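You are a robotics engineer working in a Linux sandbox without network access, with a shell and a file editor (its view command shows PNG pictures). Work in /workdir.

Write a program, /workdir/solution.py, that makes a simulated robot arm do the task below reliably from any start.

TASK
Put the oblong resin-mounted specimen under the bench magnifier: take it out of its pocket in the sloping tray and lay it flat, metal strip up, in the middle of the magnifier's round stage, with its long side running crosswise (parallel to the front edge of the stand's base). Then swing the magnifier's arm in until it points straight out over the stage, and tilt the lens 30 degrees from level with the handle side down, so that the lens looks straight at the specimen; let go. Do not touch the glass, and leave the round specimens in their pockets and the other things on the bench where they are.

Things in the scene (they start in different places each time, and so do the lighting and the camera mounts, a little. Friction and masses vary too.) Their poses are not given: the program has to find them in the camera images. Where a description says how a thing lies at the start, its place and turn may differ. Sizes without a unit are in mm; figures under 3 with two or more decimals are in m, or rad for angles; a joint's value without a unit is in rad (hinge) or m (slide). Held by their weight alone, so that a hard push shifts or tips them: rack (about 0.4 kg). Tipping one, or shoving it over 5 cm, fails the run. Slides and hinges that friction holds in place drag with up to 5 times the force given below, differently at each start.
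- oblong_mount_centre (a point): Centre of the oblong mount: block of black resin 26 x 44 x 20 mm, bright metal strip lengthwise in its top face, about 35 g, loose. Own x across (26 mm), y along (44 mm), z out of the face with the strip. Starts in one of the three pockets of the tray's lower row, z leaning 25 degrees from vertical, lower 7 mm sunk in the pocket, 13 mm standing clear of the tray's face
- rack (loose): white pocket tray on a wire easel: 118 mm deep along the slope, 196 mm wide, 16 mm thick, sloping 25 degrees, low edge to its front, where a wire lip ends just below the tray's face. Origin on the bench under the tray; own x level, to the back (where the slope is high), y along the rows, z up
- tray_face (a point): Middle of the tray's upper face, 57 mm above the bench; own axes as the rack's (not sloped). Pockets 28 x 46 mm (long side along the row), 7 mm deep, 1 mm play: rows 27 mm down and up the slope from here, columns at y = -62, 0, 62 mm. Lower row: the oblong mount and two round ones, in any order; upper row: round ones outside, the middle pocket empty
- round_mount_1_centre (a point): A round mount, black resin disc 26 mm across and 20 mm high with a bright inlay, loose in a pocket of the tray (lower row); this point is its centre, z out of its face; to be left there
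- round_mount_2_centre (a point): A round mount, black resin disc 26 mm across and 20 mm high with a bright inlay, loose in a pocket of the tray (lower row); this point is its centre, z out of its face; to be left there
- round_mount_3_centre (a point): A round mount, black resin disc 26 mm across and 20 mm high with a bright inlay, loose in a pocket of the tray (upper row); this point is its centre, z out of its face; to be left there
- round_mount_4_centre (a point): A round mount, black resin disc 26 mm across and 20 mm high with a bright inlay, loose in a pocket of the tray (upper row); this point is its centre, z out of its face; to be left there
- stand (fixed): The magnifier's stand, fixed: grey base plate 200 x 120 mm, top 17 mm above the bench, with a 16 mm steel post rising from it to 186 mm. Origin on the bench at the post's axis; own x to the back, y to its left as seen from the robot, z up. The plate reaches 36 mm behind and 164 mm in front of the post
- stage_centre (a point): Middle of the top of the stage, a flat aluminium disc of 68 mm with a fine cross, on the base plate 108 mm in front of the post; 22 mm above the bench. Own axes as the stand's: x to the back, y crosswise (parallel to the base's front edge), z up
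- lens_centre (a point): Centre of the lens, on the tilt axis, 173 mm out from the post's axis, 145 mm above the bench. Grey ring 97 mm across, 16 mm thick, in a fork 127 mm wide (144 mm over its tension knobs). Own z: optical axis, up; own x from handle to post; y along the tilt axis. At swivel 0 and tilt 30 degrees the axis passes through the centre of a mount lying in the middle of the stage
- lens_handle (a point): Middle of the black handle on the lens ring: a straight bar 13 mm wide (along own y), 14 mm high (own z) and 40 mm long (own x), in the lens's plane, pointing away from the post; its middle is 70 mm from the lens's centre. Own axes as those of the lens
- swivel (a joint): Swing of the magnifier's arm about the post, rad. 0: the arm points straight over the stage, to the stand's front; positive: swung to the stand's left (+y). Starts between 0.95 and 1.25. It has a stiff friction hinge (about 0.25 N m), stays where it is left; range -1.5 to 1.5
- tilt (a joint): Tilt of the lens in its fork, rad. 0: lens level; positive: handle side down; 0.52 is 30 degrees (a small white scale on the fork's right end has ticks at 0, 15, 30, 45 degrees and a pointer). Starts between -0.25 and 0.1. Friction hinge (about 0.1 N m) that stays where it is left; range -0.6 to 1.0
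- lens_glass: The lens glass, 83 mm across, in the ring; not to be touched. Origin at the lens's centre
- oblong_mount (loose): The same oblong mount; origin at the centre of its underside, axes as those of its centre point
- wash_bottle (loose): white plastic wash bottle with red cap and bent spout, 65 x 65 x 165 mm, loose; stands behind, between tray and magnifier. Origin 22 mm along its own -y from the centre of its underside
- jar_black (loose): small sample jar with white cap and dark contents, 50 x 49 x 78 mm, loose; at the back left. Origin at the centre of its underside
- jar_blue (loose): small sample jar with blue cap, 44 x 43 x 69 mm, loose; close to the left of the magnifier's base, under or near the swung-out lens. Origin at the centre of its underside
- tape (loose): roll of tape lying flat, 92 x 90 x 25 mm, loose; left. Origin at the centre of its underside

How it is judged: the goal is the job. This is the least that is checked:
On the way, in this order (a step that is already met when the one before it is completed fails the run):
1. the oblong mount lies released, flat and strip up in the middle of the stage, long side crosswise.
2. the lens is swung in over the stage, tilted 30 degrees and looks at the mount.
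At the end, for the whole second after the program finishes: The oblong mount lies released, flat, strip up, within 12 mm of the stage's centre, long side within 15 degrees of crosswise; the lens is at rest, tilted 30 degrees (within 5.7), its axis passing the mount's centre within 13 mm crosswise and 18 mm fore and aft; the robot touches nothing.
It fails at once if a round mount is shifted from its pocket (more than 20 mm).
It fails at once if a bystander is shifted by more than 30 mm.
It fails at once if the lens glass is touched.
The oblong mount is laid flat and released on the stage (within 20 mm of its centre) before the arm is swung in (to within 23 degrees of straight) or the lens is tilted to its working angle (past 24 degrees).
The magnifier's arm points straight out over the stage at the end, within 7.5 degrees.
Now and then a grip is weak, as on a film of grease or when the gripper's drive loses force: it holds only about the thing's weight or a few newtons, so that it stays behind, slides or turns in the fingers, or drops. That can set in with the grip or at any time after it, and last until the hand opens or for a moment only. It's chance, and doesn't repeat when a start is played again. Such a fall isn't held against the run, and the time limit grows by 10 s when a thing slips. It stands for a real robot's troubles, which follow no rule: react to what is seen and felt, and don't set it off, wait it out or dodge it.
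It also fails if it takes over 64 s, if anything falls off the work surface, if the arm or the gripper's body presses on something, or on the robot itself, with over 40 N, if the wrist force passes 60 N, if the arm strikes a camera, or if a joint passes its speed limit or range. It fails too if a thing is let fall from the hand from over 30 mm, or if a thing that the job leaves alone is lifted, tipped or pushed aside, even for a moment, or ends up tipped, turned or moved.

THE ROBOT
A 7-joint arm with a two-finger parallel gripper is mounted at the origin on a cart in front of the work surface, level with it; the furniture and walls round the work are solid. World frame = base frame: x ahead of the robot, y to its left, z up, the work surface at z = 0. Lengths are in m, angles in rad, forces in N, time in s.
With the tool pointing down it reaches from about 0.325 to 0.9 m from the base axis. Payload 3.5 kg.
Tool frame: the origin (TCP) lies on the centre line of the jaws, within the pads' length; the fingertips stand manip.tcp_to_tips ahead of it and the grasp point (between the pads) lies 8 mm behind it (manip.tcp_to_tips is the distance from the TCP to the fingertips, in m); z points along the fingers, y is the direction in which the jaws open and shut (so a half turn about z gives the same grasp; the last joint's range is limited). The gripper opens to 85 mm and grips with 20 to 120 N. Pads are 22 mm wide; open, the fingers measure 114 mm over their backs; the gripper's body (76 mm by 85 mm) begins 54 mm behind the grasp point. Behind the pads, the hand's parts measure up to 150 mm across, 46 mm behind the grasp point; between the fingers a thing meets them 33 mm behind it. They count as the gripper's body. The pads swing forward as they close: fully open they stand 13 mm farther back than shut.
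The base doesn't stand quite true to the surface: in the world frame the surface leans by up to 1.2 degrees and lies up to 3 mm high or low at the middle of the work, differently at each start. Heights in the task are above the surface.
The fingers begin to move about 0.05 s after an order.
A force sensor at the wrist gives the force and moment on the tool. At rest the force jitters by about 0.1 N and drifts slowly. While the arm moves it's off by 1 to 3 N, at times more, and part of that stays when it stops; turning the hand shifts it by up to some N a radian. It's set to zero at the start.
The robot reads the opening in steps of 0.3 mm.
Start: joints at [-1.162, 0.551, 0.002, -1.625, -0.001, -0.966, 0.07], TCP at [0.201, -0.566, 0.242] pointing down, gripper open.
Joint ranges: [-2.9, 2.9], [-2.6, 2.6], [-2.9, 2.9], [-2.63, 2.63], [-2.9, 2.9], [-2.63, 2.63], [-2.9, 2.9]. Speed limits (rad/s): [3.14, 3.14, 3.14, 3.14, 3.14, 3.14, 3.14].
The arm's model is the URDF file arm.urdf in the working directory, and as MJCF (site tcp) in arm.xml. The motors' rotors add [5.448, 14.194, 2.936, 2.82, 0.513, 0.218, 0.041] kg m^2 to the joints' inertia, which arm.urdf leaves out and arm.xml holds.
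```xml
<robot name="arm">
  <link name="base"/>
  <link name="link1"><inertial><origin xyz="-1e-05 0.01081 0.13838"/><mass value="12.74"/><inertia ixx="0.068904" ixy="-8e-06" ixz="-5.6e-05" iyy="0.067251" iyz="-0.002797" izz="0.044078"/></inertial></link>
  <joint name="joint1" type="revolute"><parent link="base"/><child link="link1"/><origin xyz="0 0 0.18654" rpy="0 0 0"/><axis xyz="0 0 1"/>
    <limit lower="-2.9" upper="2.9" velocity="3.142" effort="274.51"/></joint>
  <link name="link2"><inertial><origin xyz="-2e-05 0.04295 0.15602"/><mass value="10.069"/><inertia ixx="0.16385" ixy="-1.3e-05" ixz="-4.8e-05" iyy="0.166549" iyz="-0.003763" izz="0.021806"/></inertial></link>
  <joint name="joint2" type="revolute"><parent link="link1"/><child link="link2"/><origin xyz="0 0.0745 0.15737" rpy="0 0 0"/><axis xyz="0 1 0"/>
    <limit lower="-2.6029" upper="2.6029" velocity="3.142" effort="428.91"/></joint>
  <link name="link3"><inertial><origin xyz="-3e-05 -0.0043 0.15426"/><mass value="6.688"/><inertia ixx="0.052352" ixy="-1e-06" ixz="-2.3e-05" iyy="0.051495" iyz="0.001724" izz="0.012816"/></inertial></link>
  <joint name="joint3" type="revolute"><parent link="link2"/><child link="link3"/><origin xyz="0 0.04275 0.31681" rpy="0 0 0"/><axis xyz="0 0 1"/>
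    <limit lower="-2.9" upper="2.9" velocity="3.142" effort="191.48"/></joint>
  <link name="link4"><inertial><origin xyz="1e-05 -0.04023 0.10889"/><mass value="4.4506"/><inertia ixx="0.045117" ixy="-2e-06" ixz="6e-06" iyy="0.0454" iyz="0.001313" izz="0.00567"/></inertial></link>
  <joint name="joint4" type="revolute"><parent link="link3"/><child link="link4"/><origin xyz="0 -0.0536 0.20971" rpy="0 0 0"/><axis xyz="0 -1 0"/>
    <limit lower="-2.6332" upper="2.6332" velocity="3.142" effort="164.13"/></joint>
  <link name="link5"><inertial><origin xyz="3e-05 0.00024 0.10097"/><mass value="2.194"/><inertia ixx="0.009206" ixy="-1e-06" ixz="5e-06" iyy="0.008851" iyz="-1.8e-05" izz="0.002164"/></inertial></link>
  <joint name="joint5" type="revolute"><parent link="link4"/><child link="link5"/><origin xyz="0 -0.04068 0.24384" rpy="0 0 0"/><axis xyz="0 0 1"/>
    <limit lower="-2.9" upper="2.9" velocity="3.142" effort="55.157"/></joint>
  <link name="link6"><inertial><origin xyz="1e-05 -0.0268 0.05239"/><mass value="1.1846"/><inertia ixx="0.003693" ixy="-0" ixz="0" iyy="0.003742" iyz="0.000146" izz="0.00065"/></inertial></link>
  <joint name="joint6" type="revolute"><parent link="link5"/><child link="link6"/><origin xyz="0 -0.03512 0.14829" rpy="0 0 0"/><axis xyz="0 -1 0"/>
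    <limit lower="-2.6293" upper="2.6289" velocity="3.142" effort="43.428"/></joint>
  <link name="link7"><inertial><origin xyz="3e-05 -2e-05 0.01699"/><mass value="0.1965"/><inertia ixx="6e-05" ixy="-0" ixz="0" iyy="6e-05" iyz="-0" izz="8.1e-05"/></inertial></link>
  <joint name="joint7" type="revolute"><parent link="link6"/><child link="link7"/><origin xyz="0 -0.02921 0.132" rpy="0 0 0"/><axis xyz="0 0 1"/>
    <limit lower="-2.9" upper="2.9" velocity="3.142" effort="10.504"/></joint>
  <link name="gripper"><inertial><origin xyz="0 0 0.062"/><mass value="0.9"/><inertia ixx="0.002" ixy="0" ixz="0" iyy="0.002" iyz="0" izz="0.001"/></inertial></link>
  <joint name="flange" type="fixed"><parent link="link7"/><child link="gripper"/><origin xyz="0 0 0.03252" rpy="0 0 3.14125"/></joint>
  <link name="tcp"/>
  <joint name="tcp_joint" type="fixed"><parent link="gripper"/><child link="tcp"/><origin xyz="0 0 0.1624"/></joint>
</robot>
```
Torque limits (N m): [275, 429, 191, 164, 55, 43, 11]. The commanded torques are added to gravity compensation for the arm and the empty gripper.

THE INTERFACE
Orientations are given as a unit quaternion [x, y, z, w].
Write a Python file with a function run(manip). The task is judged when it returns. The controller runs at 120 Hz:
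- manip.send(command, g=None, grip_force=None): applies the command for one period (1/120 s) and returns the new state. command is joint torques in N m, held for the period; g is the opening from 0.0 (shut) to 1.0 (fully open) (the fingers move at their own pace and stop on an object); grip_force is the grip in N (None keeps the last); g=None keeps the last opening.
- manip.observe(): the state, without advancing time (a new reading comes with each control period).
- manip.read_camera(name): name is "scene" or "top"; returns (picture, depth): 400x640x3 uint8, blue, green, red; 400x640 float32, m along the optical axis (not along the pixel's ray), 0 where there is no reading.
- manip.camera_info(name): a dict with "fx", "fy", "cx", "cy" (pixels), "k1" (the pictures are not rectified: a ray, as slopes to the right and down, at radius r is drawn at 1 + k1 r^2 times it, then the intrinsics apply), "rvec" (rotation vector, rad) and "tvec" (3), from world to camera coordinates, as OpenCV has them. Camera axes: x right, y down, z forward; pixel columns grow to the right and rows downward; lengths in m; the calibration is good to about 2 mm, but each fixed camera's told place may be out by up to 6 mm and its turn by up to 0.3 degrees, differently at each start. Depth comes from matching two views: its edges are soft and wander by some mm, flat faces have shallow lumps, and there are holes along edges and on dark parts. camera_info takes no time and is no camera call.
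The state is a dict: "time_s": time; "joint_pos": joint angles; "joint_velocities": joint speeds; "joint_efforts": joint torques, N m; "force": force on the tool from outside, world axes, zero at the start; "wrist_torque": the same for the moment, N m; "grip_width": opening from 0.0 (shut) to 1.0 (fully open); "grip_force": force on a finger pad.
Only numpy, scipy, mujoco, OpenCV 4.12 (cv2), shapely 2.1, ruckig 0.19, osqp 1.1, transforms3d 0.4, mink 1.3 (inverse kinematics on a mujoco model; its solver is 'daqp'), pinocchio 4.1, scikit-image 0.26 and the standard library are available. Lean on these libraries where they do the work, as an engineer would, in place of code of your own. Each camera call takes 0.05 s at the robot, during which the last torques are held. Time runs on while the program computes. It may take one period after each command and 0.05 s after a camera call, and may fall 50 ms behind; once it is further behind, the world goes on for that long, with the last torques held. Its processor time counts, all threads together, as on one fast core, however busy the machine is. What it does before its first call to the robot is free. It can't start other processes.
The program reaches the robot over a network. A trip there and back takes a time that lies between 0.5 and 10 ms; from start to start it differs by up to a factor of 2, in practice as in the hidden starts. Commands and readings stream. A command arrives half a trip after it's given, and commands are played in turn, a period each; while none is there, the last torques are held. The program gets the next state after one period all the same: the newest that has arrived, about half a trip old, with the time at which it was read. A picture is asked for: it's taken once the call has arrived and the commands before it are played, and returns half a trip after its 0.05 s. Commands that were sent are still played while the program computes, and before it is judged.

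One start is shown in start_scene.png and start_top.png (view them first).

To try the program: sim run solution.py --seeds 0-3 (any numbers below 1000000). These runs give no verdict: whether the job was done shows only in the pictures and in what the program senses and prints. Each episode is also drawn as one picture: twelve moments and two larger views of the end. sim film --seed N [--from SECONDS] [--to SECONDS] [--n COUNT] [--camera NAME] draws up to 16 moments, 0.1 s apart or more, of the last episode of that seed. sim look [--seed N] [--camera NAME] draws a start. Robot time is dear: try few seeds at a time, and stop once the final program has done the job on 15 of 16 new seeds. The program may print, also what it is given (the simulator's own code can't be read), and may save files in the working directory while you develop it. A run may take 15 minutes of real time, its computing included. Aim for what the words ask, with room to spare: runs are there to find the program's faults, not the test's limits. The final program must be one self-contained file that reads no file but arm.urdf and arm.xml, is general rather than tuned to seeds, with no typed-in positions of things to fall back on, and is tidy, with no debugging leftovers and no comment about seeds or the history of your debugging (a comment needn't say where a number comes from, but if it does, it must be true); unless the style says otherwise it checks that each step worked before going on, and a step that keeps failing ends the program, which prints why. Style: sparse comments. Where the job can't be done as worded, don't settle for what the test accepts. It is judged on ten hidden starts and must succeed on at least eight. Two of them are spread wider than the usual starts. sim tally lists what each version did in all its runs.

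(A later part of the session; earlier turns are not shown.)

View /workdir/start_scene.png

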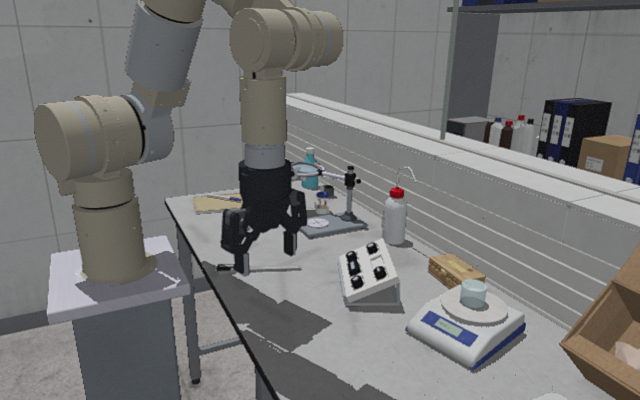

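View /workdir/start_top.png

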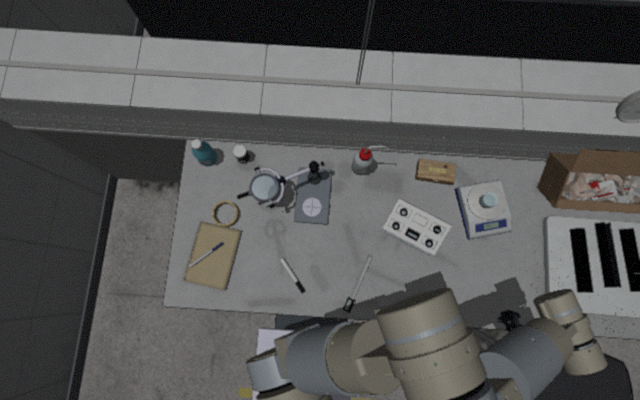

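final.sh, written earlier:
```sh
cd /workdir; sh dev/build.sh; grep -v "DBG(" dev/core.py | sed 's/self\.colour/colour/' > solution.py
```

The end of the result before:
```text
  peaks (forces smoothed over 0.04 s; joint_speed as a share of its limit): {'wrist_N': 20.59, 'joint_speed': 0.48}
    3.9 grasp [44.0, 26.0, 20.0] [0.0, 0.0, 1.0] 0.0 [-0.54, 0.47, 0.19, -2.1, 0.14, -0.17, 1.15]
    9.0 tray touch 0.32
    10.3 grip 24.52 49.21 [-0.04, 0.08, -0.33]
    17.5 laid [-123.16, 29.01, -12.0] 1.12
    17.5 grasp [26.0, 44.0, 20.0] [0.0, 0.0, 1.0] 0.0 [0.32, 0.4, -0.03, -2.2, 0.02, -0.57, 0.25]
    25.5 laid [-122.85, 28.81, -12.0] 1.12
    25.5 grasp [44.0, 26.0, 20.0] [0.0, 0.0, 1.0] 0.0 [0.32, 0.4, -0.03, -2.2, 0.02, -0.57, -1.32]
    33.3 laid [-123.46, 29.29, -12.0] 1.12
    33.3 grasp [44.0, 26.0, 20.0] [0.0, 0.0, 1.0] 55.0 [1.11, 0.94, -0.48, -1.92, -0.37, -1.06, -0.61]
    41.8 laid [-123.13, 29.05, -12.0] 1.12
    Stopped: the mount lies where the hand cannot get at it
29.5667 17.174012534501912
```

```bash
cd /workdir && sh dev/final.sh; awk 'length>120' solution.py; grep -n -i "dbg\|seed\|debug" solution.py; wc -l solution.py; cat solution.py
```

```bash
cd /workdir && sim tally | tail -30
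```

```text
513:        # The last two seeds roll the forearm over, which reaches closer to the base.
515:            seed = np.array([azimuth - 0.6 * upper, 0.55, upper, -2.1, fore, wrist, 0.0])
516:            seed[6] = heading(np.linalg.inv(self.fk(seed)) @ poses[0])
518:                q = end = self.ik(poses[0], seed)
998 solution.py
"""Lay the oblong mount on the magnifier's stage, swing the lens in and tilt it.

Things are found with the top camera, in a frame laid on the bench. That frame is
tied to the robot by looking at the hand (sideways) and by touch (height).
"""
import contextlib
import itertools
from typing import NamedTuple

import cv2
import mink
import mujoco
import numpy as np
import shapely
from ruckig import InputParameter, Ruckig, Trajectory
from scipy import ndimage
from scipy.interpolate import CubicSpline
from scipy.optimize import least_squares
from scipy.spatial.transform import Rotation

DT = 1 / 120
MAX_OPENING = 0.085

MOUNT = np.array([0.026, 0.044, 0.020])
POCKET_DEPTH = 0.007
TRAY = (0.118, 0.196)
TRAY_HEIGHT = 0.057
TRAY_SLOPE = np.radians(25)
ROW, COLUMN = 0.027, 0.062
PLATE = (0.200, 0.120, 0.017)
PLATE_OFFSET = 0.044  # of the plate's middle behind the stage's
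STAGE_RADIUS, STAGE_HEIGHT, LENS_HEIGHT = 0.034, 0.022, 0.145
STAGE_REACH, LENS_REACH = 0.108, 0.173
HANDLE = np.array([0.040, 0.013, 0.014])
HANDLE_REACH = 0.070
START_SWIVEL = (0.95, 1.25)
WORKING_TILT = np.radians(30)
PAD_WIDTH = 0.022
JAW_PLAY = 0.0065  # between each open pad and the mount
TIP_GAP = 0.002  # between the closed fingertips and the tray's face
SETTLING_ANGLE = np.radians(20)
LEANS = np.radians([35, 45, 25, 55, 15])
SWIVEL_TOLERANCE = np.radians(3)
TILT_TOLERANCE = np.radians(4.5)
PRESS_ALLOWANCE = np.radians(1)  # the lens ends a little short of the tilt it is pressed to
UP = np.array([0.0, 0.0, 1.0])
HAND_DOWN = np.diag([1.0, -1.0, -1.0, 1.0])
FLIPS = (np.eye(4), np.diag([-1.0, -1.0, 1.0, 1.0]))


class Failure(Exception):
    pass


def pose(position=(0, 0, 0), rotation=None):
    T = np.eye(4)
    T[:3, 3] = position
    if rotation is not None:
        T[:3, :3] = rotation
    return T


def shift(x=0.0, y=0.0, z=0.0):
    return pose((x, y, z))


def turn(axis, angle):
    return pose(rotation=cv2.Rodrigues(np.eye(3)['xyz'.index(axis)] * angle)[0])


def apply(T, points):
    return np.asarray(points) @ T[:3, :3].T + T[:3, 3]


def unit(vector):
    return vector / np.linalg.norm(vector)


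def heading(T):
    return np.arctan2(T[1, 0], T[0, 0])


def wrap(angle, period=2 * np.pi):
    return (angle + period / 2) % period - period / 2


def sweep(limit, step):
    """Angles from -limit to limit degrees, in radians."""
    return np.radians(np.arange(-limit, limit + step / 2, step))


def between(A, B, s):
    spin = Rotation.from_matrix(B[:3, :3] @ A[:3, :3].T).as_rotvec()
    return pose(A[:3, 3] + s * (B[:3, 3] - A[:3, 3]), cv2.Rodrigues(s * spin)[0] @ A[:3, :3])


def box(size):
    return np.array(list(itertools.product((-0.5, 0.5), repeat=3))) * size


def cylinder(diameter, height):
    angles = np.linspace(0, 2 * np.pi, 32, endpoint=False)
    return np.array([(diameter * np.cos(a), diameter * np.sin(a), z) for a in angles for z in (-height, height)]) / 2


def fit_plane(points, scale=0.002):
    """Robust (dz/dx, dz/dy, z at the origin)."""
    A = np.c_[points[:, :2], np.ones(len(points))]
    start = [0, 0, np.median(points[:, 2])]
    return least_squares(lambda c: A @ c - points[:, 2], start, lambda c: A, loss='cauchy', f_scale=scale).x


def lens_pose(stand, swivel, tilt):
    return stand @ turn('z', -swivel) @ shift(-LENS_REACH, 0, LENS_HEIGHT) @ turn('y', -tilt)


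class Block(NamedTuple):
    """The oblong mount at rest, in the bench frame. `centre` has z out of whichever face is uppermost."""

    centre: np.ndarray
    size: np.ndarray
    strip: np.ndarray  # outward normal of the face with the strip, in the centre's axes
    sure: bool = True  # False if the strip might as well be on the opposite face
    sunk: float = 0.0

    def in_axes(self, R):
        return self._replace(centre=self.centre @ R, size=np.abs(self.size @ R[:3, :3]).round(6),
                             strip=np.rint(self.strip @ R[:3, :3]))


class Grasp(NamedTuple):
    """Jaws along the block's y, the hand leaning towards its +x; `tool` is in the block's frame."""

    block: Block
    lean: float
    tool: np.ndarray

    @property
    def width(self):
        return self.block.size[1]

    @property
    def turns(self):
        """Whether the block is set down with its +x face up, which brings the strip nearer to the top."""
        block = self.block
        return self.lean > 0 and block.size[1] > block.size[0] and block.strip[0] > block.strip[2]

    @property
    def outcome(self):
        return (self.block.in_axes(turn('y', np.pi / 2)) if self.turns else self.block)._replace(sunk=0.0)

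    def put(self, floor):
        """The tool pose that sets the block down on a level frame, and the block as it will then lie."""
        block = self.outcome
        block = block._replace(centre=floor @ shift(z=block.size[2] / 2))
        if not self.turns:
            return block.centre @ self.tool, block
        # It is let go standing on an edge, a little short of the quarter turn, and settles by itself.
        edge = block.size * (0.5, 0, -0.5)
        tipped = block.centre @ shift(*edge) @ turn('y', SETTLING_ANGLE) @ shift(*-edge)
        return tipped @ turn('y', -np.pi / 2) @ self.tool, block


class Camera:
    """The top camera, posed in the bench frame once `level` has been called."""

    WORK_MIDDLE = np.array([0.55, -0.05, 0.0])

    def __init__(self, info):
        self.info = info
        self.pose = np.linalg.inv(pose(info['tvec'], cv2.Rodrigues(np.asarray(info['rvec'], float))[0]))
        matrix = np.array([[info['fx'], 0, info['cx']], [0, info['fy'], info['cy']], [0, 0, 1]])
        pixels = np.mgrid[:400, :640][::-1].reshape(2, -1).T.astype(float)
        slopes = cv2.undistortPoints(pixels[:, None], matrix, np.array([info['k1'], 0, 0, 0]))
        self.rays = np.dstack([slopes.reshape(400, 640, 2), np.ones((400, 640))])

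    @property
    def eye(self):
        return self.pose[:3, 3]

    def project(self, points):
        local = apply(np.linalg.inv(self.pose), points)
        slopes = local[..., :2] / local[..., 2:]
        slopes *= 1 + self.info['k1'] * (slopes ** 2).sum(-1, keepdims=True)
        return slopes * (self.info['fx'], self.info['fy']) + (self.info['cx'], self.info['cy'])

    def level(self, view):
        """Move into the bench frame and return that frame's rough pose in the world."""
        points = view.points()[::3, ::3].reshape(-1, 3) - self.WORK_MIDDLE
        near = (np.abs(points) < (0.25, 0.45, 0.03)).all(1)
        dx, dy, z = fit_plane(points[near])
        bench = shift(*self.WORK_MIDDLE) @ turn('y', -dx) @ turn('x', dy) @ shift(*-self.WORK_MIDDLE)
        self.pose = np.linalg.inv(bench) @ shift(z=-z) @ self.pose
        return bench


class View:
    """Several frames of a still scene, averaged."""

    def __init__(self, camera, frames):
        self.camera = camera
        colour = sum(picture.astype(np.float32) for picture, _ in frames) / len(frames)
        self.shade = np.log(colour.mean(2) + 20)
        readings = sum((depth > 0).astype(np.float32) for _, depth in frames)
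        self.depth = sum(depth for _, depth in frames) / np.where(readings > 0, readings, np.nan)

    def points(self):
        return apply(self.camera.pose, self.camera.rays * self.depth[..., None])

    def sample(self, image, plane, reach, cell):
        """The image drawn onto a plane's x-y grid, indexed [x, y], with the origin in the middle."""
        count = int(np.ceil(reach / cell))
        x, y = np.mgrid[-count:count + 1, -count:count + 1] * cell
        pixels = self.camera.project(apply(plane, np.dstack([x, y, 0 * x]))).astype(np.float32)
        return cv2.remap(image, pixels, None, cv2.INTER_CUBIC, borderMode=cv2.BORDER_REPLICATE)

    def silhouette(self, plane, corners):
        """Outline, on the plane, of a convex solid given in the plane's frame."""
        eye = apply(np.linalg.inv(plane), self.camera.eye)
        flat = eye + (corners - eye) * eye[2] / (eye[2] - corners[:, 2:])
        return shapely.MultiPoint(flat[:, :2]).convex_hull

    def match_black(self, plane, solid, *search):
        """Blur makes black things look a little smaller than they are."""
        return self.match(plane, [(self.silhouette(plane, solid).buffer(-0.0017), 1)], *search)

    def match(self, plane, outlines, reach, angles=(0.0,), cell=0.0005):
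        """Slide and turn outlines over the plane until they sit on edges; returns the pose and a score up to 1.

        `outlines` holds (shape, polarity): 1 if darker than its surroundings, -1 if brighter, 0 if either.
        """
        probes, polarity = [], []
        for shape, sign in outlines:
            for ring in shapely.get_rings(shapely.get_parts(shapely.orient_polygons(shape))):
                along = np.arange(0, ring.length, 0.004)
                a, b = (shapely.get_coordinates(shapely.line_interpolate_point(ring, (along + d) % ring.length))
                        for d in (-0.0005, 0.0005))
                outward = (b - a)[:, ::-1] * (1, -1) / np.linalg.norm(b - a, axis=1, keepdims=True)
                probes.append([(a + b) / 2 + side * 0.002 * outward for side in (1, -1)])
                polarity += [sign] * len(along)
        probes, polarity = np.concatenate(probes, 1), np.array(polarity, np.float32)[:, None, None]
        slide = round(reach / cell)
        image = self.sample(self.shade, plane, np.linalg.norm(probes, axis=2).max() + reach + 2 * cell, cell)
        windows = np.lib.stride_tricks.sliding_window_view(image, (2 * slide + 1,) * 2)
        best = (None, -np.inf)
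        for angle in angles:
            cells = np.rint(probes @ turn('z', angle)[:2, :2].T / cell).astype(int) + len(image) // 2 - slide
            step = np.tanh((windows[tuple(cells[0].T)] - windows[tuple(cells[1].T)]) / 0.7)
            score = np.where(polarity == 0, np.abs(step), polarity * step).mean(0)
            if score.max() > best[1]:
                x, y = (np.array(np.unravel_index(score.argmax(), score.shape)) - slide) * cell
                best = plane @ shift(x, y) @ turn('z', angle), float(score.max())
        return best


class HeightMap:
    """Heights above the bench within the arm's working area, indexed [x, y]."""

    CELL = 0.004
    CORNER = np.array([0.22, -0.62])
    SHAPE = (145, 290)

    def __init__(self, view):
        points = view.points().reshape(-1, 3)
        points = points[points[:, 2] < 0.25]
        cells = np.rint((points[:, :2] - self.CORNER) / self.CELL).astype(int)
        inside = ((cells >= 0) & (cells < self.SHAPE)).all(1)
        heights = np.full(self.SHAPE, -1.0)
        np.maximum.at(heights, tuple(cells[inside].T), points[inside, 2])
        nearest = ndimage.distance_transform_edt(heights < -0.05, return_distances=False, return_indices=True)
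        self.heights = heights[tuple(nearest)].astype(np.float32)
        self.xy = np.dstack(np.indices(self.SHAPE)) * self.CELL + self.CORNER

    def at(self, points):
        cells = (np.atleast_2d(points)[:, :2] - self.CORNER) / self.CELL
        return ndimage.map_coordinates(self.heights, cells.T, order=1, mode='nearest')


def find_hand(view, tool):
    """Where the TCP of the open hand, shown face-on near the tool pose, is seen; and the match's score."""
    def mirrored(*parts):
        return shapely.union_all([*parts, *shapely.transform(parts, lambda p: p * (1, -1))])

    # The hand's profile in the tool's (z, y).
    frame = mirrored(
        shapely.LineString([(-0.102, 0.0615), (-0.0535, 0.069), (-0.046, 0.052), (-0.0715, 0.0265)]).buffer(0.005, 2),
        shapely.box(-0.045, 0.0505, -0.008, 0.0565),
        shapely.Polygon([(-0.0625, 0), (-0.0625, 0.018), (-0.0725, 0.031),
                         (-0.095, 0.041), (-0.112, 0.036), (-0.112, 0)]))
    pads = mirrored(shapely.box(-0.0415, 0.044, -0.0045, 0.0505))
    coupling = shapely.box(-0.165, -0.036, -0.115, 0.036)
    seen = tool @ turn('y', -np.pi / 2)
    for reach, cell in ((0.022, 0.001), (0.002, 0.0004)):
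        seen, score = view.match(seen, [(frame, 1), (pads, -1), (coupling, 1)], reach, cell=cell)
    return seen[:3, 3], score


def find_tray(view, ground):
    """The frame of the tray's sloping face, and the oblong mount in its pocket."""
    x, y = np.mgrid[-32:33, -32:33] * ground.CELL
    heights = np.pad(np.clip(ground.heights, 0, 0.1), 32)
    half_depth, half_width = TRAY[0] / 2 * np.cos(TRAY_SLOPE), TRAY[1] / 2
    best = (np.inf, None)
    for yaw in np.radians(np.arange(-120, 121, 4)):
        u, v = x * np.cos(yaw) + y * np.sin(yaw), y * np.cos(yaw) - x * np.sin(yaw)
        beyond = np.maximum(np.abs(u) - half_depth, np.abs(v) - half_width)
        template = np.where(beyond < 0, TRAY_HEIGHT + u * np.tan(TRAY_SLOPE), 0).astype(np.float32)
        # The bench just behind the high edge is hidden from the camera.
        mask = ((beyond < 0.016) & (u < half_depth)).astype(np.float32)
        cost = cv2.matchTemplate(heights, template, cv2.TM_SQDIFF, mask=mask) / mask.sum()
        i, j = np.unravel_index(cost.argmin(), cost.shape)
        if cost[i, j] < best[0]:
            best = cost[i, j], shift(*ground.xy[i, j], TRAY_HEIGHT) @ turn('z', yaw)
    rack = best[1]

    proud = MOUNT[2] - POCKET_DEPTH
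    oblong, disc = box([*MOUNT[:2], proud]), cylinder(MOUNT[0], proud)
    pockets = np.array([(-ROW, -COLUMN), (-ROW, 0), (-ROW, COLUMN), (ROW, -COLUMN), (ROW, COLUMN)])

    def seek(pocket, solid, reach):
        plane = rack @ turn('y', -TRAY_SLOPE) @ shift(*pocket, proud / 2)
        return view.match_black(plane, solid, reach)

    evidence = [seek(p, oblong, 0.018)[1] for p in pockets[:3]]
    index = int(np.argmax(evidence))
    for reach in (0.02, 0.012):
        found = [seek(p, oblong if i == index else disc, reach) for i, p in enumerate(pockets)]
        centres = np.array([T[:3, 3] for T, _ in found])
        # Round mounts can slide along their pockets, so only their rows count.
        weights = np.array([(1, i == index) for i in range(len(pockets))])

        def moved(c):
            return rack @ shift(c[0], c[1]) @ turn('z', c[2])

        def misfit(c):
            local = apply(np.linalg.inv(moved(c) @ turn('y', -TRAY_SLOPE)), centres)
            return (weights * (local[:, :2] - pockets)).ravel()

        fit = least_squares(misfit, np.zeros(3))
        rack = moved(fit.x)
    if min(score for _, score in found) < 0.3 or np.abs(fit.fun).max() > 0.003:
        raise Failure('the tray and its mounts are not recognised')
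    face = rack @ turn('y', -TRAY_SLOPE)
    x, y, _ = apply(np.linalg.inv(face), centres[index])
    return face, Block(face @ shift(x, y, MOUNT[2] / 2 - POCKET_DEPTH), MOUNT, UP, sunk=POCKET_DEPTH)


def floor_height(spot, ground, stage):
< truncated lines 354-701 >
...         else:
                leans = [0.0] * (quarter < 2) + [lean for lean in LEANS if facing.sure or lean < np.radians(50)]
            for lean, flip in itertools.product(leans, FLIPS):
                # Out of its pocket the mount may lie across a step, such as the stage's edge.
                gap = TIP_GAP if facing.sunk else 0.004 if lean else 0.008
                room = facing.size[2] / 2 - facing.sunk - gap - PAD_WIDTH / 2 * np.sin(lean)
                past_centre = min(room / np.cos(lean), 0.005, 0.025 - facing.size[2] / 2)
                tool = turn('y', lean) @ shift(z=self.arm.tips(facing.size[1]) - past_centre) @ HAND_DOWN @ flip
                if (facing.sunk and not lean) or self.is_free(facing.centre @ tool, facing.size[1]):
                    yield Grasp(facing, lean, tool)

    def set_down(self, grasp, floor):
        """(postures, poses, the block afterwards) for putting it on a floor frame, or None."""
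        tool, block = grasp.put(floor)
        poses = self.approach(tool, grasp.lean)
        postures = self.arm.posture_for(poses)
        return None if postures is None else (postures, poses, block)

    def finish(self, grasp):
        """The easier way of laying the block on the stage as it should lie, or None."""
        outcome = grasp.outcome
        if outcome.strip[2] < 1:
            return None
        key = grasp.tool.round(5).tobytes(), outcome.size.tobytes()
        if key not in self.finishes:
            across = outcome.size[1] < outcome.size[0]
            floors = [self.stage @ turn('z', np.pi / 2 * across) @ flip for flip in FLIPS]
            moves = [self.set_down(grasp, floor) for floor in floors
                     if (across and not grasp.lean) or self.is_free(grasp.put(floor)[0], grasp.width)]
            self.finishes[key] = [move for move in moves if move]
        return min(self.finishes[key], key=lambda move: self.arm.effort(move[0]), default=None)

    def moves_needed(self, grasp):
        return 1 if self.finish(grasp) else 3 if grasp.outcome.strip[2] < 0 else 2

    def choose_grasp(self, block):
        """(grasp, postures, poses): fewest moves first, then a plain grasp before a needlessly leaning one."""
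        grasps = list(self.grasps(block))
        for needed, askew in itertools.product((1, 2, 3), (False, True)):
            options = [(grasp, *self.reach_for(grasp)) for grasp in grasps
                       if (grasp.lean > 0 and not grasp.turns) == askew and self.moves_needed(grasp) == needed]
            options = [option for option in options if option[1] is not None]
            if options:
                return min(options, key=lambda option: self.arm.effort(option[1]) + 50 * option[0].width)
        raise Failure('the mount lies where the hand cannot get at it')

    def choose_rest(self, grasp):
        """A move to an open spot on the bench from which the block is one move nearer to the stage."""
        needed = self.moves_needed(grasp)
        cluttered = np.pad(ndimage.uniform_filter(self.ground.heights, 3)[1:-1, 1:-1] > 0.005, 1, constant_values=True)
        room = (ndimage.distance_transform_edt(~cluttered) * self.ground.CELL)[::7, ::7].ravel()
        spots = self.ground.xy[::7, ::7].reshape(-1, 2)
        radius = np.linalg.norm(spots, axis=1)
        spots = spots[(room > 0.045) & (radius > 0.36) & (radius < 0.62) & (spots[:, 0] > 0.33)]
        for spot in sorted(spots, key=lambda xy: np.linalg.norm(xy - self.stage[:2, 3] + (0.1, 0.1)))[:40]:
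            for yaw in sweep(165, 30):
                floor = shift(*spot) @ turn('z', yaw)
                tool, block = grasp.put(floor)
                if not self.is_free(tool, grasp.width):
                    continue
                onward = [option for option in self.grasps(block) if self.moves_needed(option) < needed]
                move = onward and self.set_down(grasp, floor)
                if move and any(self.reach_for(option)[0] is not None for option in onward):
                    return move
        raise Failure('there is no room on the bench to turn the mount over')


class Job:
    def __init__(self, manip):
        self.arm = Arm(manip)
        self.manip = manip
        self.camera = Camera(manip.camera_info('top'))
        self.parked = self.arm.target - (0.25, 0, 0, 0, 0, 0, 0)
        self.height_known = False
        self.bumps = []  # where the fingers met something that the camera had not shown

    def picture(self, frames=5):
        self.arm.rest()
        return View(self.camera, [self.manip.read_camera('top') for _ in range(frames)])

    def look(self):
        self.arm.transfer(self.parked)
        return self.picture()

    def show_hand(self, place=(0.46, 0.0, 0.24)):
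        """A view of the hand held face-on to the camera, and the tool's pose in the bench frame."""
        facing = unit(place - apply(self.bench, self.camera.eye))
        across = unit(np.cross((0.4, 0.9, 0.0), facing))
        shown = pose(place, np.c_[facing, across, np.cross(facing, across)])
        self.arm.transfer(self.arm.ik(shown, np.array([-1.0, 1.0, 0.3, -2.0, 1.2, -1.4, 0.0])))
        self.arm.hold(0.1)
        view = self.picture(4)
        return view, np.linalg.inv(self.bench) @ self.arm.tool()

    def correct_height(self, error):
        self.bench[2, 3] += error

    def survey(self):
        view = self.first_view = self.look()
        self.bench = self.camera.level(view)
        self.ground = HeightMap(view)
        self.face, self.pocketed = find_tray(view, self.ground)
        self.stand = find_stand(view, self.ground)
        self.swivel, self.tilt = find_lens(view, self.stand)
        self.stage = self.stand @ shift(-STAGE_REACH, 0, STAGE_HEIGHT)

    def calibrate(self):
        """Take the camera's sideways error out of the bench frame."""
        for place in ((0.46, 0.0, 0.24), (0.42, 0.04, 0.27)):
            view, tool = self.show_hand(place)
            seen, score = find_hand(view, tool)
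            error, ray = seen - tool[:3, 3], seen - self.camera.eye
            if score > 0.22:
                self.bench = self.bench @ shift(*(ray * error[2] / ray[2] - error))
                return
        raise Failure('the hand is not recognised in the top camera')

    def feel_for_tray(self, grasp, landed, normal):
        """Touch the tray's face with the fingertips. Returns the grasp pose at the true height, or None."""
        arm = self.arm
        if not (arm.line(shift(*0.004 * normal) @ landed, 0.04, 5) and arm.touch(-normal, 0.014)):
            return None
        tip_gap = TIP_GAP + arm.tips(grasp.width) - arm.tips(grasp.width + 2 * JAW_PLAY)
        error = ((arm.tool() - landed)[:3, 3] @ normal + tip_gap) / normal[2]
        self.correct_height(error)
        self.height_known = True
        landed = shift(z=error) @ landed
        arm.line(landed, 0.02)
        return landed

    def pick(self, grasp, q, poses):
        """Lift the mount to travelling height. Returns the grasp as made, or None if the mount stayed behind."""
        arm, opening = self.arm, grasp.width + 2 * JAW_PLAY
        _, clear, landed = poses
        normal = unit((clear - landed)[:3, 3])
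        arm.opening = opening
        arm.transfer(q)
        if not arm.line(clear, force_limit=10):
            return None
        if not self.height_known:
            landed = self.feel_for_tray(grasp, landed, normal)
            if landed is None:
                return None
        elif not arm.line(landed, 0.025, 5):
            if (arm.tool() - landed)[:3, 3] @ normal > 0.004:
                fingertips = [(0, side * (opening / 2 + 0.004), arm.tips(opening)) for side in (1, -1)]
                self.bumps.extend(apply(np.linalg.inv(self.bench) @ arm.tool(), fingertips))
                return None
            arm.slide(0.003 * normal, 0.02)
        for _ in range(3):
            arm.grip()
            gripped = arm.tool()
            if arm.holds_firmly(grasp.width):
                arm.slide(0.022 * normal, 0.07)
                if arm.holds_firmly(grasp.width):
                    arm.rise_to(0.19 if grasp.lean else 0.125)
                    deeper = (np.linalg.inv(landed) @ gripped)[2, 3]
                    return grasp._replace(tool=grasp.tool @ shift(z=deeper)) if arm.holds(grasp.width) else None
                # The grip has gone weak: put the mount back while that is still a short way.
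                if not (arm.holds(grasp.width) and arm.line(gripped, 0.02, 4)):
                    return None
            elif not arm.holds(grasp.width):
                return None
            print('The grip is weak; taking hold again.')
            arm.set_jaws(opening)
            arm.hold(0.2)
        return None

    def check_strip_side(self, grasp):
        """Show the camera one of the two faces that may carry the strip."""
        view, tool = self.show_hand()
        centre = tool @ np.linalg.inv(grasp.tool)
        side = np.sign(centre[2, 0])
        face = centre @ turn('y', side * np.pi / 2) @ shift(z=grasp.block.size[0] / 2)
        if grasp.block.size[2] > grasp.block.size[1]:
            face = face @ turn('z', np.pi / 2)
        strip = np.array([side if shows_strip(view, face) else -side, 0, 0])
        return grasp._replace(block=grasp.block._replace(strip=strip, sure=True))

    def place(self, grasp, q, poses):
        """Set the mount down by touch; False if it was lost on the way."""
        arm, landed = self.arm, poses[-1]
        arm.transfer(q)
        if not (arm.holds(grasp.width) and arm.line(poses[1], 0.25, 10)):
            return False
        if arm.line(shift(z=0.006) @ landed, 0.035, 5) and arm.touch(-UP, 0.012):
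            error = arm.tool()[2, 3] - landed[2, 3]
            if grasp.block.sunk and abs(error) < 0.004 and arm.holds_firmly(grasp.width):
                self.correct_height(error)
        return arm.holds(grasp.width)

    def move_mount(self, block, planner):
        """One pick and place. Returns how the mount lies if it was put down for another, else None."""
        arm = self.arm
        grasp, (q, _), poses = planner.choose_grasp(block)
        resting = None
        lifted = self.pick(grasp, q, poses)
        if lifted:
            grasp = lifted
            if not grasp.block.sure and grasp.block.strip[0]:
                grasp = self.check_strip_side(grasp)
            arm.rest()
            finish = planner.finish(grasp)
            (q, _), poses, block = finish or planner.choose_rest(grasp)
            if self.place(grasp, q, poses) and not finish:
                resting = block
        arm.set_jaws(grasp.width + 2 * JAW_PLAY)
        if not lifted and arm.tool()[2, 3] < poses[1][2, 3]:
            arm.line(poses[1], 0.1)
        arm.rise_to(0.19)
        return resting

    def lay_mount(self):
        block, ground = self.pocketed, self.ground
        for _ in range(6):
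            block = self.move_mount(block, Planner(self.arm, self.bench, self.stage, ground))
            if block is not None:
                self.arm.rest()
                continue
            view = self.look()
            block = find_mount(view, self.first_view, self.ground, self.face, self.pocketed, self.stage)
            error = np.linalg.inv(self.stage) @ block.centre
            off, askew = 1000 * np.hypot(*error[:2, 3]), np.degrees(abs(wrap(heading(error), np.pi)))
            if block.strip[2] > 0 and off < 6 and askew < 7:
                print('Mount laid %.1f mm off centre and %.0f degrees off crosswise.' % (off, askew))
                return
            print('The mount is not in place; fetching it.')
            # Without the mount itself, which lay elsewhere in the first view.
            ground = HeightMap(view)
            ground.heights = np.minimum(ground.heights, self.ground.heights)
            for x, y, z in self.bumps:
                ground.heights[np.linalg.norm(ground.xy - (x, y), axis=2) < 0.007] = z + 0.005
        raise Failure('the mount could not be laid in the middle of the stage')

    def swing(self):
        """Grip the handle and lead it round the post. True if it was still between the pads at the end."""
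        arm = self.arm
        x, _, z = apply(turn('y', -self.tilt), (-HANDLE_REACH - 0.005, 0, 0))
        arc = [self.bench @ lens_pose(self.stand, swivel, 0) @ shift(x, 0, z - 0.002) @ HAND_DOWN
               for swivel in np.linspace(self.swivel, 0, 13)]
        arm.opening = 0.04
        _, *arc = arm.go_to_start([pose((*arc[0][:2, 3], 0.25), arc[0][:3, :3])] + arc)
        if not (arm.line(shift(z=0.035) @ arc[0], force_limit=12) and arm.line(arc[0], 0.07, 8)):
            return False
        for _ in range(3):
            arm.grip()
            if arm.holds_firmly(HANDLE[1]):
                break
            print('The handle is not firmly held; taking hold again.')
            arm.set_jaws(0.03)
            arm.hold(0.2)
        swung = arm.holds(HANDLE[1]) and arm.follow(arm.trace(arc[1:], arm.target), 2.0 * abs(self.swivel), 35)
        arm.hold(0.25)
        swung = swung and arm.holds(HANDLE[1])
        arm.set_jaws(0.03)
        if swung:
            self.swivel = 0.0
            arm.slide(UP * 0.045)
        return swung

    def press(self, goal):
        """Push the handle down with the shut fingertips; where they stop sets the tilt."""
        arm = self.arm
        arc = []
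        for tilt in np.linspace(self.tilt - 0.2, goal + PRESS_ALLOWANCE, 9):
            x, _, z = apply(turn('y', -tilt), (-0.068, 0, HANDLE[2] / 2))
            arc.append(self.bench @ lens_pose(self.stand, self.swivel, 0)
                       @ shift(x - PAD_WIDTH / 2, 0, z + arm.tips(0)) @ HAND_DOWN)
        arm.set_jaws(0.0)
        _, *arc = arm.go_to_start([pose((*arc[0][:2, 3], max(0.2, arc[0][2, 3] + 0.005)), arc[0][:3, :3])] + arc)
        if arm.line(arc[0], 0.1, 10):
            arm.follow(arm.trace(arc[1:], arm.target), 1.8)
        arm.hold(0.2)

    def aim_lens(self):
        goal = WORKING_TILT
        for _ in range(3):
            swung = abs(self.swivel) < SWIVEL_TOLERANCE or self.swing()
            if swung:
                self.press(goal)
            self.arm.rise_to(0.24)
            self.swivel, self.tilt = find_lens(self.look(), self.stand)
            print('Lens at swivel %.1f and tilt %.1f degrees.' % tuple(np.degrees([self.swivel, self.tilt])))
            short = WORKING_TILT - self.tilt
            if abs(self.swivel) < SWIVEL_TOLERANCE and abs(short) < TILT_TOLERANCE:
                return
            if short < -TILT_TOLERANCE:
                break
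            if swung and TILT_TOLERANCE < short < 2 * TILT_TOLERANCE:
                goal = WORKING_TILT + short / 2
        raise Failure('the lens could not be brought to its working position')


def run(manip):
    job = Job(manip)
    try:
        job.survey()
        job.calibrate()
        job.lay_mount()
        job.aim_lens()
    except Failure as reason:
        print('Stopped:', reason)
    job.arm.rest()
```

```text
versions 1-9: 31 runs
version 10, dev/full.py: 6 runs, on seeds 12-17; peak wrist force 32 N, highest fall 0 mm, largest shift of a thing to be left alone 1 mm
version 11, dev/full.py: 4 runs, on seeds 12,14,17-18; peak wrist force 14 N, highest fall 0 mm, largest shift of a thing to be left alone 1 mm
version 12, solution.py: 16 runs, on seeds 100-115; peak wrist force 18 N, highest fall 0 mm, largest shift of a thing to be left alone 2 mm
version 13, dev/finaldrop.py: 4 runs, on seeds 20-23; peak wrist force 54 N, highest fall 60 mm, largest shift of a thing to be left alone 1 mm
version 14, dev/fd2.py: 1 runs, on seeds 20; peak wrist force 8 N, highest fall 60 mm, largest shift of a thing to be left alone 0 mm
version 15, dev/fd3.py: 1 runs, on seeds 20; peak wrist force 5 N, highest fall 70 mm, largest shift of a thing to be left alone 0 mm
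version 16, dev/fe.py: 1 runs, on seeds 20; peak wrist force 57 N, highest fall 0 mm, largest shift of a thing to be left alone 0 mm
version 17, dev/fe.py: 1 runs, on seeds 20; peak wrist force 6 N, highest fall 0 mm, largest shift of a thing to be left alone 0 mm
version 18, dev/fe.py: 1 runs, on seeds 20; peak wrist force 6 N, highest fall 1 mm, largest shift of a thing to be left alone 0 mm
version 19, dev/finaldrop.py: 3 runs, on seeds 24-26; peak wrist force 18 N, highest fall 72 mm, largest shift of a thing to be left alone 1 mm
version 20, dev/fd2.py: 2 runs, on seeds 25-26; peak wrist force 4 N, highest fall 63 mm, largest shift of a thing to be left alone 1 mm
version 21, dev/fe.py: 1 runs, on seeds 25; peak wrist force 21 N, highest fall 0 mm, largest shift of a thing to be left alone 0 mm
The program as it stands hasn't run.
```

```bash
cd /workdir && grep -n "seed" dev/motion.py dev/task.py dev/vision.py dev/head.py; sed -i 's/two seeds roll/two guesses roll/; s/\bseed\b/guess/g' dev/motion.py && sh dev/final.sh && awk 'length>120' solution.py; sed -n 354,701p solution.py
```

```text
dev/motion.py:59:        # The last two seeds roll the forearm over, which reaches closer to the base.
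dev/motion.py:61:            seed = np.array([azimuth - 0.6 * upper, 0.55, upper, -2.1, fore, wrist, 0.0])
dev/motion.py:62:            seed[6] = heading(np.linalg.inv(self.fk(seed)) @ poses[0])
dev/motion.py:64:                q = end = self.ik(poses[0], seed)
    height = np.median(ground.at(spot + box([0.015, 0.015, 0])))
    return height if height > 0.006 else 0.0


def shows_strip(view, face):
    """Whether a bright line runs along the y axis of this face of the mount."""
    profile = view.sample(view.shade, face, 0.012, 0.001).mean(1)
    ridge = (profile[8:-8] - np.maximum(profile[:-16], profile[16:])).max()
    return ridge > 0.3


def find_mount(view, first_view, ground, face, pocketed, stage):
    """The oblong mount, wherever it has come to rest: where it was, or where the scene has grown higher and darker."""
    points = view.points()
    rise = np.nan_to_num(points[..., 2] - first_view.points()[..., 2])
    change = np.minimum(rise / 0.01, (first_view.shade - view.shade) / 0.5)
    change = np.where((np.abs(points - (0.5, -0.05, 0.05)) < (0.29, 0.55, 0.08)).all(2), change, 0)
    change = ndimage.gaussian_filter(np.clip(change, 0, 1.5), 2.5)
    spots = [pocketed.centre[:3, 3]]
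    if change.max() > 0.3:
        blobs, _ = ndimage.label(change > 0.5 * change.max())
        spots.append(np.nanmean(points[blobs == blobs.flat[change.argmax()]], 0))

    candidates = []
    for spot in spots:
        x, y, _ = apply(np.linalg.inv(face), spot)
        if abs(x) < TRAY[0] / 2 and abs(y) < TRAY[1] / 2:
            support, sinks = face @ shift(x, y), (0.0, POCKET_DEPTH)
        else:
            support, sinks = shift(*spot[:2], floor_height(spot, ground, stage)), (0.0,)
        for size, sunk in itertools.product((MOUNT, MOUNT[[2, 1, 0]], MOUNT[[2, 0, 1]]), sinks):
            solid = box(size - (0, 0, sunk))
            plane = support @ shift(z=(size[2] - sunk) / 2)
            for reach, angles, cell in ((0.012, sweep(90, 10), 0.001), (0.003, sweep(8, 1), 0.0005)):
                plane, score = view.match_black(plane, solid, reach, angles, cell)
            x, y, _ = apply(np.linalg.inv(face), plane[:3, 3])
            seated = max(abs(abs(x) - ROW), abs(wrap(y, COLUMN))) < 0.003 and abs(plane[:3, 0] @ face[:3, 1]) < 0.1
            if bool(sunk) == (seated and len(sinks) > 1):
                centre = plane @ shift(z=-sunk / 2)
                top = centre @ shift(z=size[2] / 2)
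                score -= min(15 * abs(view.sample(rise, top, 0.005, 0.001).mean() - size[2]), 0.1)
                if size is not MOUNT:
                    candidates.append((score, Block(centre, size, np.array([1.0, 0, 0]), False, sunk)))
                elif shows_strip(view, top):
                    candidates.append((score + 0.15, Block(centre, size, UP, True, sunk)))
                else:
                    candidates.append((score, Block(centre, size, -UP, True, sunk)))
    score, block = max(candidates, key=lambda candidate: candidate[0], default=(0, None))
    if score < 0.3:
        raise Failure('the oblong mount is nowhere to be seen')
    return block


def find_stand(view, ground):
    """The stand's frame: the lens leads to the post, the post to the stage, and the plate gives the turn."""
    raised = np.abs(ground.heights - LENS_HEIGHT - 0.005) < 0.03
    lens = ground.xy[np.unravel_index(ndimage.distance_transform_edt(raised).argmax(), raised.shape)]
    offset = ground.xy - lens
    at_arms_length = np.abs(np.linalg.norm(offset, axis=2) - LENS_REACH) < 0.025
    knob = at_arms_length & (offset[..., 1] < -0.05) & (ground.heights > 0.17)
    if not knob.any():
        raise Failure("the magnifier's post is not seen")
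    post = np.median(ground.xy[knob], 0)
    arm_yaw = np.arctan2(*(post - lens)[::-1])

    disc = shapely.Point(0, 0).buffer(STAGE_RADIUS)
    guess = shift(*post, STAGE_HEIGHT) @ turn('z', arm_yaw + np.mean(START_SWIVEL)) @ shift(-STAGE_REACH)
    stage, _ = view.match(guess, [(disc, -1)], 0.05, cell=0.001)
    stage = shift(*stage[:3, 3]) @ turn('z', np.arctan2(*(post - stage[:2, 3])[::-1]))
    plate = box(PLATE) + (PLATE_OFFSET, 0, PLATE[2] / 2 - STAGE_HEIGHT)
    stage, contrast = view.match(stage, [(disc, -1)], 0.003, cell=0.0003)
    turned, _ = view.match(stage, [(view.silhouette(stage, plate), 0)], 0.0015, sweep(9, 0.25))
    stand = pose(stage[:3, 3], turned[:3, :3]) @ shift(STAGE_REACH, 0, -STAGE_HEIGHT)
    if contrast < 0.1 or np.linalg.norm(stand[:2, 3] - post) > 0.018:
        raise Failure("the magnifier's stage is not recognised")
    return stand


def find_lens(view, stand):
    """Swivel and tilt."""
    points = apply(np.linalg.inv(stand), view.points().reshape(-1, 3))
    points = points[(np.abs(points[:, 2] - LENS_HEIGHT) < 0.045) & (np.hypot(*points[:, :2].T) < 0.25)]
    swivels = np.arange(-0.6, 1.51, 0.015)
    centres = LENS_REACH * np.c_[-np.cos(swivels), np.sin(swivels)]
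    cover = (np.linalg.norm(points[:, None, :2] - centres, axis=2) < 0.048).sum(0)
    if cover.max() < 300:
        raise Failure('the lens is not seen')
    swivel = swivels[cover > 0.9 * cover.max()].mean()
    for _ in range(2):
        level = lens_pose(stand, swivel, 0)
        local = apply(np.linalg.inv(level) @ stand, points)
        slope = fit_plane(local[np.hypot(*local[:, :2].T) < 0.036], 0.01)
        tilt = np.arctan(slope[0])
        ring, glass, bar = (view.silhouette(level, apply(turn('y', -tilt), solid)) for solid in (
            cylinder(0.097, 0.016), cylinder(0.083, 0), box(HANDLE) - (HANDLE_REACH, 0, 0)))
        seen, _ = view.match(level, [((ring | bar) - glass, 1)], 0.008)
        x, y, _ = apply(np.linalg.inv(stand), seen[:3, 3])
        swivel = np.arctan2(y, -x)
    return swivel, tilt


class Arm:
    """Path planning and computed-torque control, in the world frame."""

    BANDWIDTH = 24.0
    LATENCY = 0.012
    TORQUE_LIMIT = 0.6 * np.array([275, 429, 191, 164, 55, 43, 11])

    def __init__(self, manip):
        self.model = mujoco.MjModel.from_xml_path('arm.xml')
        self.model.opt.gravity[:] = 0
        self.data = mujoco.MjData(self.model)
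        self.config = mink.Configuration(self.model)
        self.tool_task = mink.FrameTask('tcp', 'site', position_cost=1.0, orientation_cost=0.3)
        self.limits = [mink.ConfigurationLimit(self.model, min_distance_from_limits=0.04)]
        self.integral = np.zeros(7)
        self.opening, self.squeeze = MAX_OPENING, 45.0
        self.manip = manip
        self.state = manip.observe()
        self.target = np.array(self.state['joint_pos'])

    @property
    def width(self):
        return self.state['grip_width'] * MAX_OPENING

    def fk(self, q):
        self.data.qpos[:] = q
        mujoco.mj_kinematics(self.model, self.data)
        return pose(self.data.site_xpos[0], self.data.site_xmat[0].reshape(3, 3))

    def tool(self):
        return self.fk(self.state['joint_pos'])

    def ik(self, T, q):
        self.config.update(np.clip(q, *(self.model.jnt_range + (0.04, -0.04)).T))
        self.tool_task.set_target(mink.SE3.from_matrix(T))
        for _ in range(40):
            error = self.tool_task.compute_error(self.config)
            if np.abs(error[:3]).max() < 2e-5 and np.abs(error[3:]).max() < 3e-4:
                return self.config.q.copy()
            step = mink.solve_ik(self.config, [self.tool_task], 1.0, 'daqp', 1e-4, limits=self.limits)
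            self.config.integrate_inplace(step / max(1.0, np.abs(step).max() / 0.3), 1.0)
        raise Failure('the arm cannot reach %s' % T[:3, 3].round(3))

    def trace(self, poses, q):
        joints = [q]
        for T in poses:
            joints.append(self.ik(T, joints[-1]))
        if np.abs(np.diff(joints, axis=0)).max() > 0.5:
            raise Failure('the path jumps between arm postures')
        return joints

    def trace_line(self, T, q):
        start = self.fk(q)
        return self.trace([between(start, T, s) for s in np.linspace(0, 1, 7)[1:]], q)

    def posture_for(self, poses):
        """Joints at the first and the last of the poses, if the arm can pass through them all, else None."""
        azimuth = np.arctan2(poses[0][1, 3], poses[0][0, 3])
        # The last two guesses roll the forearm over, which reaches closer to the base.
        for upper, fore, wrist in ((0.0, 0.0, -0.5), (0.0, 0.3, 0.5), (-0.5, 2.3, -0.7), (0.5, -2.3, -0.7)):
            guess = np.array([azimuth - 0.6 * upper, 0.55, upper, -2.1, fore, wrist, 0.0])
            guess[6] = heading(np.linalg.inv(self.fk(guess)) @ poses[0])
            try:
                q = end = self.ik(poses[0], guess)
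                for T in poses[1:]:
                    end = self.trace_line(T, end)[-1]
            except Failure:
                continue
            return np.array([q, end])
        return None

    def effort(self, postures):
        return np.abs(postures[0] - self.target).max() + 0.5 * np.abs(postures[:, [2, 4, 6]]).sum()

    def go_to_start(self, poses):
        """Move to the first pose, with the hand whichever way round is easier; returns the poses as taken."""
        options = [[T @ flip for T in poses] for flip in FLIPS]
        options = [(self.posture_for(taken[:1] + taken[1::4]), taken) for taken in options]
        options = [option for option in options if option[0] is not None]
        if not options:
            raise Failure('the arm cannot reach %s' % poses[0][:3, 3].round(3))
        postures, taken = min(options, key=lambda option: self.effort(option[0]))
        self.transfer(postures[0])
        return taken

    def trace_transfer(self, goal):
        """A move in joint space, bent so that the tool does not sag or swing out to the back of the bench."""
        middle = (self.target + goal) / 2
        start, via, end = (self.fk(q) for q in (self.target, middle, goal))
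        via[:2, 3] *= min(1.0, 0.5 / np.hypot(*via[:2, 3]))
        via[2, 3] = max(via[2, 3], (start[2, 3] + end[2, 3]) / 2 + 0.005)
        with contextlib.suppress(Failure):
            middle = self.ik(via, middle)
        return [self.target, middle, goal]

    def step(self, q_ref, v_ref=0.0, a_ref=0.0):
        q, v = self.state['joint_pos'], self.state['joint_velocities']
        error, w = q_ref - q, self.BANDWIDTH
        self.integral = np.clip(self.integral + error * DT, -0.002, 0.002)
        self.data.qpos[:], self.data.qvel[:] = q, v
        self.data.qacc[:] = a_ref + w * w * (error + 6.0 * self.integral) + 1.6 * w * (v_ref - v)
        mujoco.mj_inverse(self.model, self.data)
        torque = np.clip(self.data.qfrc_inverse, -self.TORQUE_LIMIT, self.TORQUE_LIMIT)
        self.state = self.manip.send(torque, self.opening / MAX_OPENING, self.squeeze)
        self.target = np.array(q_ref)

    def hold(self, seconds):
        """Stand still; returns the mean force on the tool over the second half of that time."""
        forces = []
        for _ in range(max(2, round(seconds / DT))):
            self.step(self.target)
            forces.append(self.state['force'])
        return np.mean(forces[len(forces) // 2:], 0)

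    def rest(self):
        """Settle and leave the joints to their friction, as the last torques are held during a pause."""
        self.hold(0.15)
        self.state = self.manip.send(np.zeros(7))
        self.integral[:] = 0

    def follow(self, joints, seconds=0.0, force_limit=25.0, along=None):
        """Run through the joint path; False if a force (along a direction, if given) stopped it."""
        path = CubicSpline(np.linspace(0, 1, len(joints)), joints)
        rate = max(np.abs(path(np.linspace(0, 1, 50), 1)).max(), 1e-3)
        request, timing = InputParameter(1), Trajectory(1)
        request.target_position = [1.0]
        request.max_velocity = [min(1.5 / rate, 1 / max(seconds, 0.01))]
        request.max_acceleration = [3.0 / rate]
        request.max_jerk = [18.0 / rate]
        Ruckig(1).calculate(request, timing)
        unloaded = self.hold(0.05)
        force, start = np.zeros(3), self.state['time_s']
        while (t := self.state['time_s'] - start) < timing.duration:
            (s,), (ds,), _ = timing.at_time(t)
            (s1,), (ds1,), (dds1,) = timing.at_time(min(t + self.LATENCY, timing.duration))
            self.step(path(s), path(s, 1) * ds, path(s1, 2) * ds1 ** 2 + path(s1, 1) * dds1)
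            force += 0.5 * (self.state['force'] - unloaded - force)
            if (np.linalg.norm(force) if along is None else force @ along) > force_limit:
                self.target = np.array(self.state['joint_pos'])
                return False
        self.target = joints[-1]
        return True

    def transfer(self, goal):
        if not self.follow(self.trace_transfer(goal)):
            raise Failure('the hand ran into something on its way')

    def line(self, T, speed=0.3, force_limit=25.0, along=None):
        seconds = np.linalg.norm(T[:3, 3] - self.fk(self.target)[:3, 3]) / speed
        return self.follow(self.trace_line(T, self.target), seconds, force_limit, along)

    def slide(self, offset, speed=0.3, force_limit=25.0, along=None):
        return self.line(shift(*offset) @ self.fk(self.target), speed, force_limit, along)

    def rise_to(self, height):
        self.slide(UP * max(height - self.fk(self.target)[2, 3], 0.005))

    def touch(self, direction, distance):
        """Creep along a direction until something is met."""
        self.hold(0.1)
        return not self.slide(direction * distance, 0.009, 2.5, -direction)

    def set_jaws(self, opening):
        """Move the fingers and wait until they stand."""
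        self.opening = opening
        self.hold(0.15)
        for _ in range(20):
            before = self.width
            self.hold(0.07)
            if abs(self.width - before) < 0.0005:
                break

    def grip(self):
        """Close the jaws gently, then firmly, giving way all the while to whatever pushes back on the hand."""
        unloaded = self.hold(0.15)
        self.opening = 0.0
        for squeeze in (20.0, 45.0):
            self.squeeze = squeeze
            for _ in range(26):
                T = self.fk(self.target)
                push = (self.hold(2 * DT) - unloaded) @ T[:3, :3] * (0, 1, 1)
                if np.linalg.norm(push) > 1.0:
                    self.target = self.ik(T @ shift(*np.clip(3e-5 * push, -6e-4, 6e-4)), self.target)

    def holds(self, width):
        return abs(self.width - width + 0.001) < 0.003

    def holds_firmly(self, width):
        return self.holds(width) and self.state['grip_force'] > 0.4 * self.squeeze

    def tips(self, width):
        """How far the fingertips stand ahead of the TCP; the pads swing on 57 mm links."""
        return self.manip.tcp_to_tips - 0.057 + np.sqrt(0.057 ** 2 - (width / 2 - 0.005) ** 2)


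class Planner:
    """Chooses how to take the mount and where to put it, so that it ends strip up on the stage."""

    def __init__(self, arm, bench, stage, ground):
        self.arm, self.bench, self.stage, self.ground = arm, bench, stage, ground
        self.hands, self.finishes = {}, {}

    def hand_points(self, width):
        """Points filling the hand and wrist when open round this width, with a margin behind the fingers."""
        if width not in self.hands:
            side, tips = width / 2 + JAW_PLAY, self.arm.tips(width + 2 * JAW_PLAY)
            parts = (  # half the extent in x, y range, z range, spacing
                (0.011, (side, side + 0.007), (-0.035, tips), 0.011),
                (0.011, (side + 0.014, side + 0.014), (-0.035, tips - 0.006), 0.011),
                (0.023, (0, max(0.069, side + 0.033)), (-0.105, -0.04), 0.015),
                (0.041, (0, 0.046), (-0.16, -0.062), 0.016),
                (0.052, (0, 0.052), (-0.26, -0.16), 0.02),
                (0.09, (0, 0.09), (-0.39, -0.26), 0.03))
            half = np.vstack([list(itertools.product(*(np.linspace(a, b, int(np.ceil((b - a) / spacing)) + 1)
                                                       for a, b in ((-x, x), y, z)))) for x, y, z, spacing in parts])
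            self.hands[width] = np.vstack([half, half * (1, -1, 1)])
        return self.hands[width]

    def is_free(self, tool, width):
        wrist = apply(tool, (0, 0, -0.327))
        hand = apply(tool, self.hand_points(width))
        return np.hypot(*wrist[:2]) > 0.27 and wrist[0] < 0.67 and (self.ground.at(hand) - hand[:, 2]).max() < 0.004

    def approach(self, tool, lean, normal=UP):
        """World poses down to a tool pose: at travelling height, just clear of the block, and there."""
        end = self.bench @ tool
        clear = shift(*0.028 * normal) @ end
        return [pose((*clear[:2, 3], 0.19 if lean else 0.135), clear[:3, :3]), clear, end]

    def reach_for(self, grasp):
        poses = self.approach(grasp.block.centre @ grasp.tool, grasp.lean, grasp.block.centre[:3, 2])
        poses[0][2, 3] = max(poses[0][2, 3], 0.17)
        return self.arm.posture_for(poses), poses

    def grasps(self, block):
        for quarter in range(4):
            facing = block.in_axes(turn('z', quarter * np.pi / 2))
            if not facing.sure:
                facing = facing._replace(strip=np.abs(facing.strip))
            if block.sunk and block.strip[2] > 0:
                leans = [0.0] if quarter == 1 else []
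            else:
                leans = [0.0] * (quarter < 2) + [lean for lean in LEANS if facing.sure or lean < np.radians(50)]
            for lean, flip in itertools.product(leans, FLIPS):
                # Out of its pocket the mount may lie across a step, such as the stage's edge.
                gap = TIP_GAP if facing.sunk else 0.004 if lean else 0.008
                room = facing.size[2] / 2 - facing.sunk - gap - PAD_WIDTH / 2 * np.sin(lean)
```

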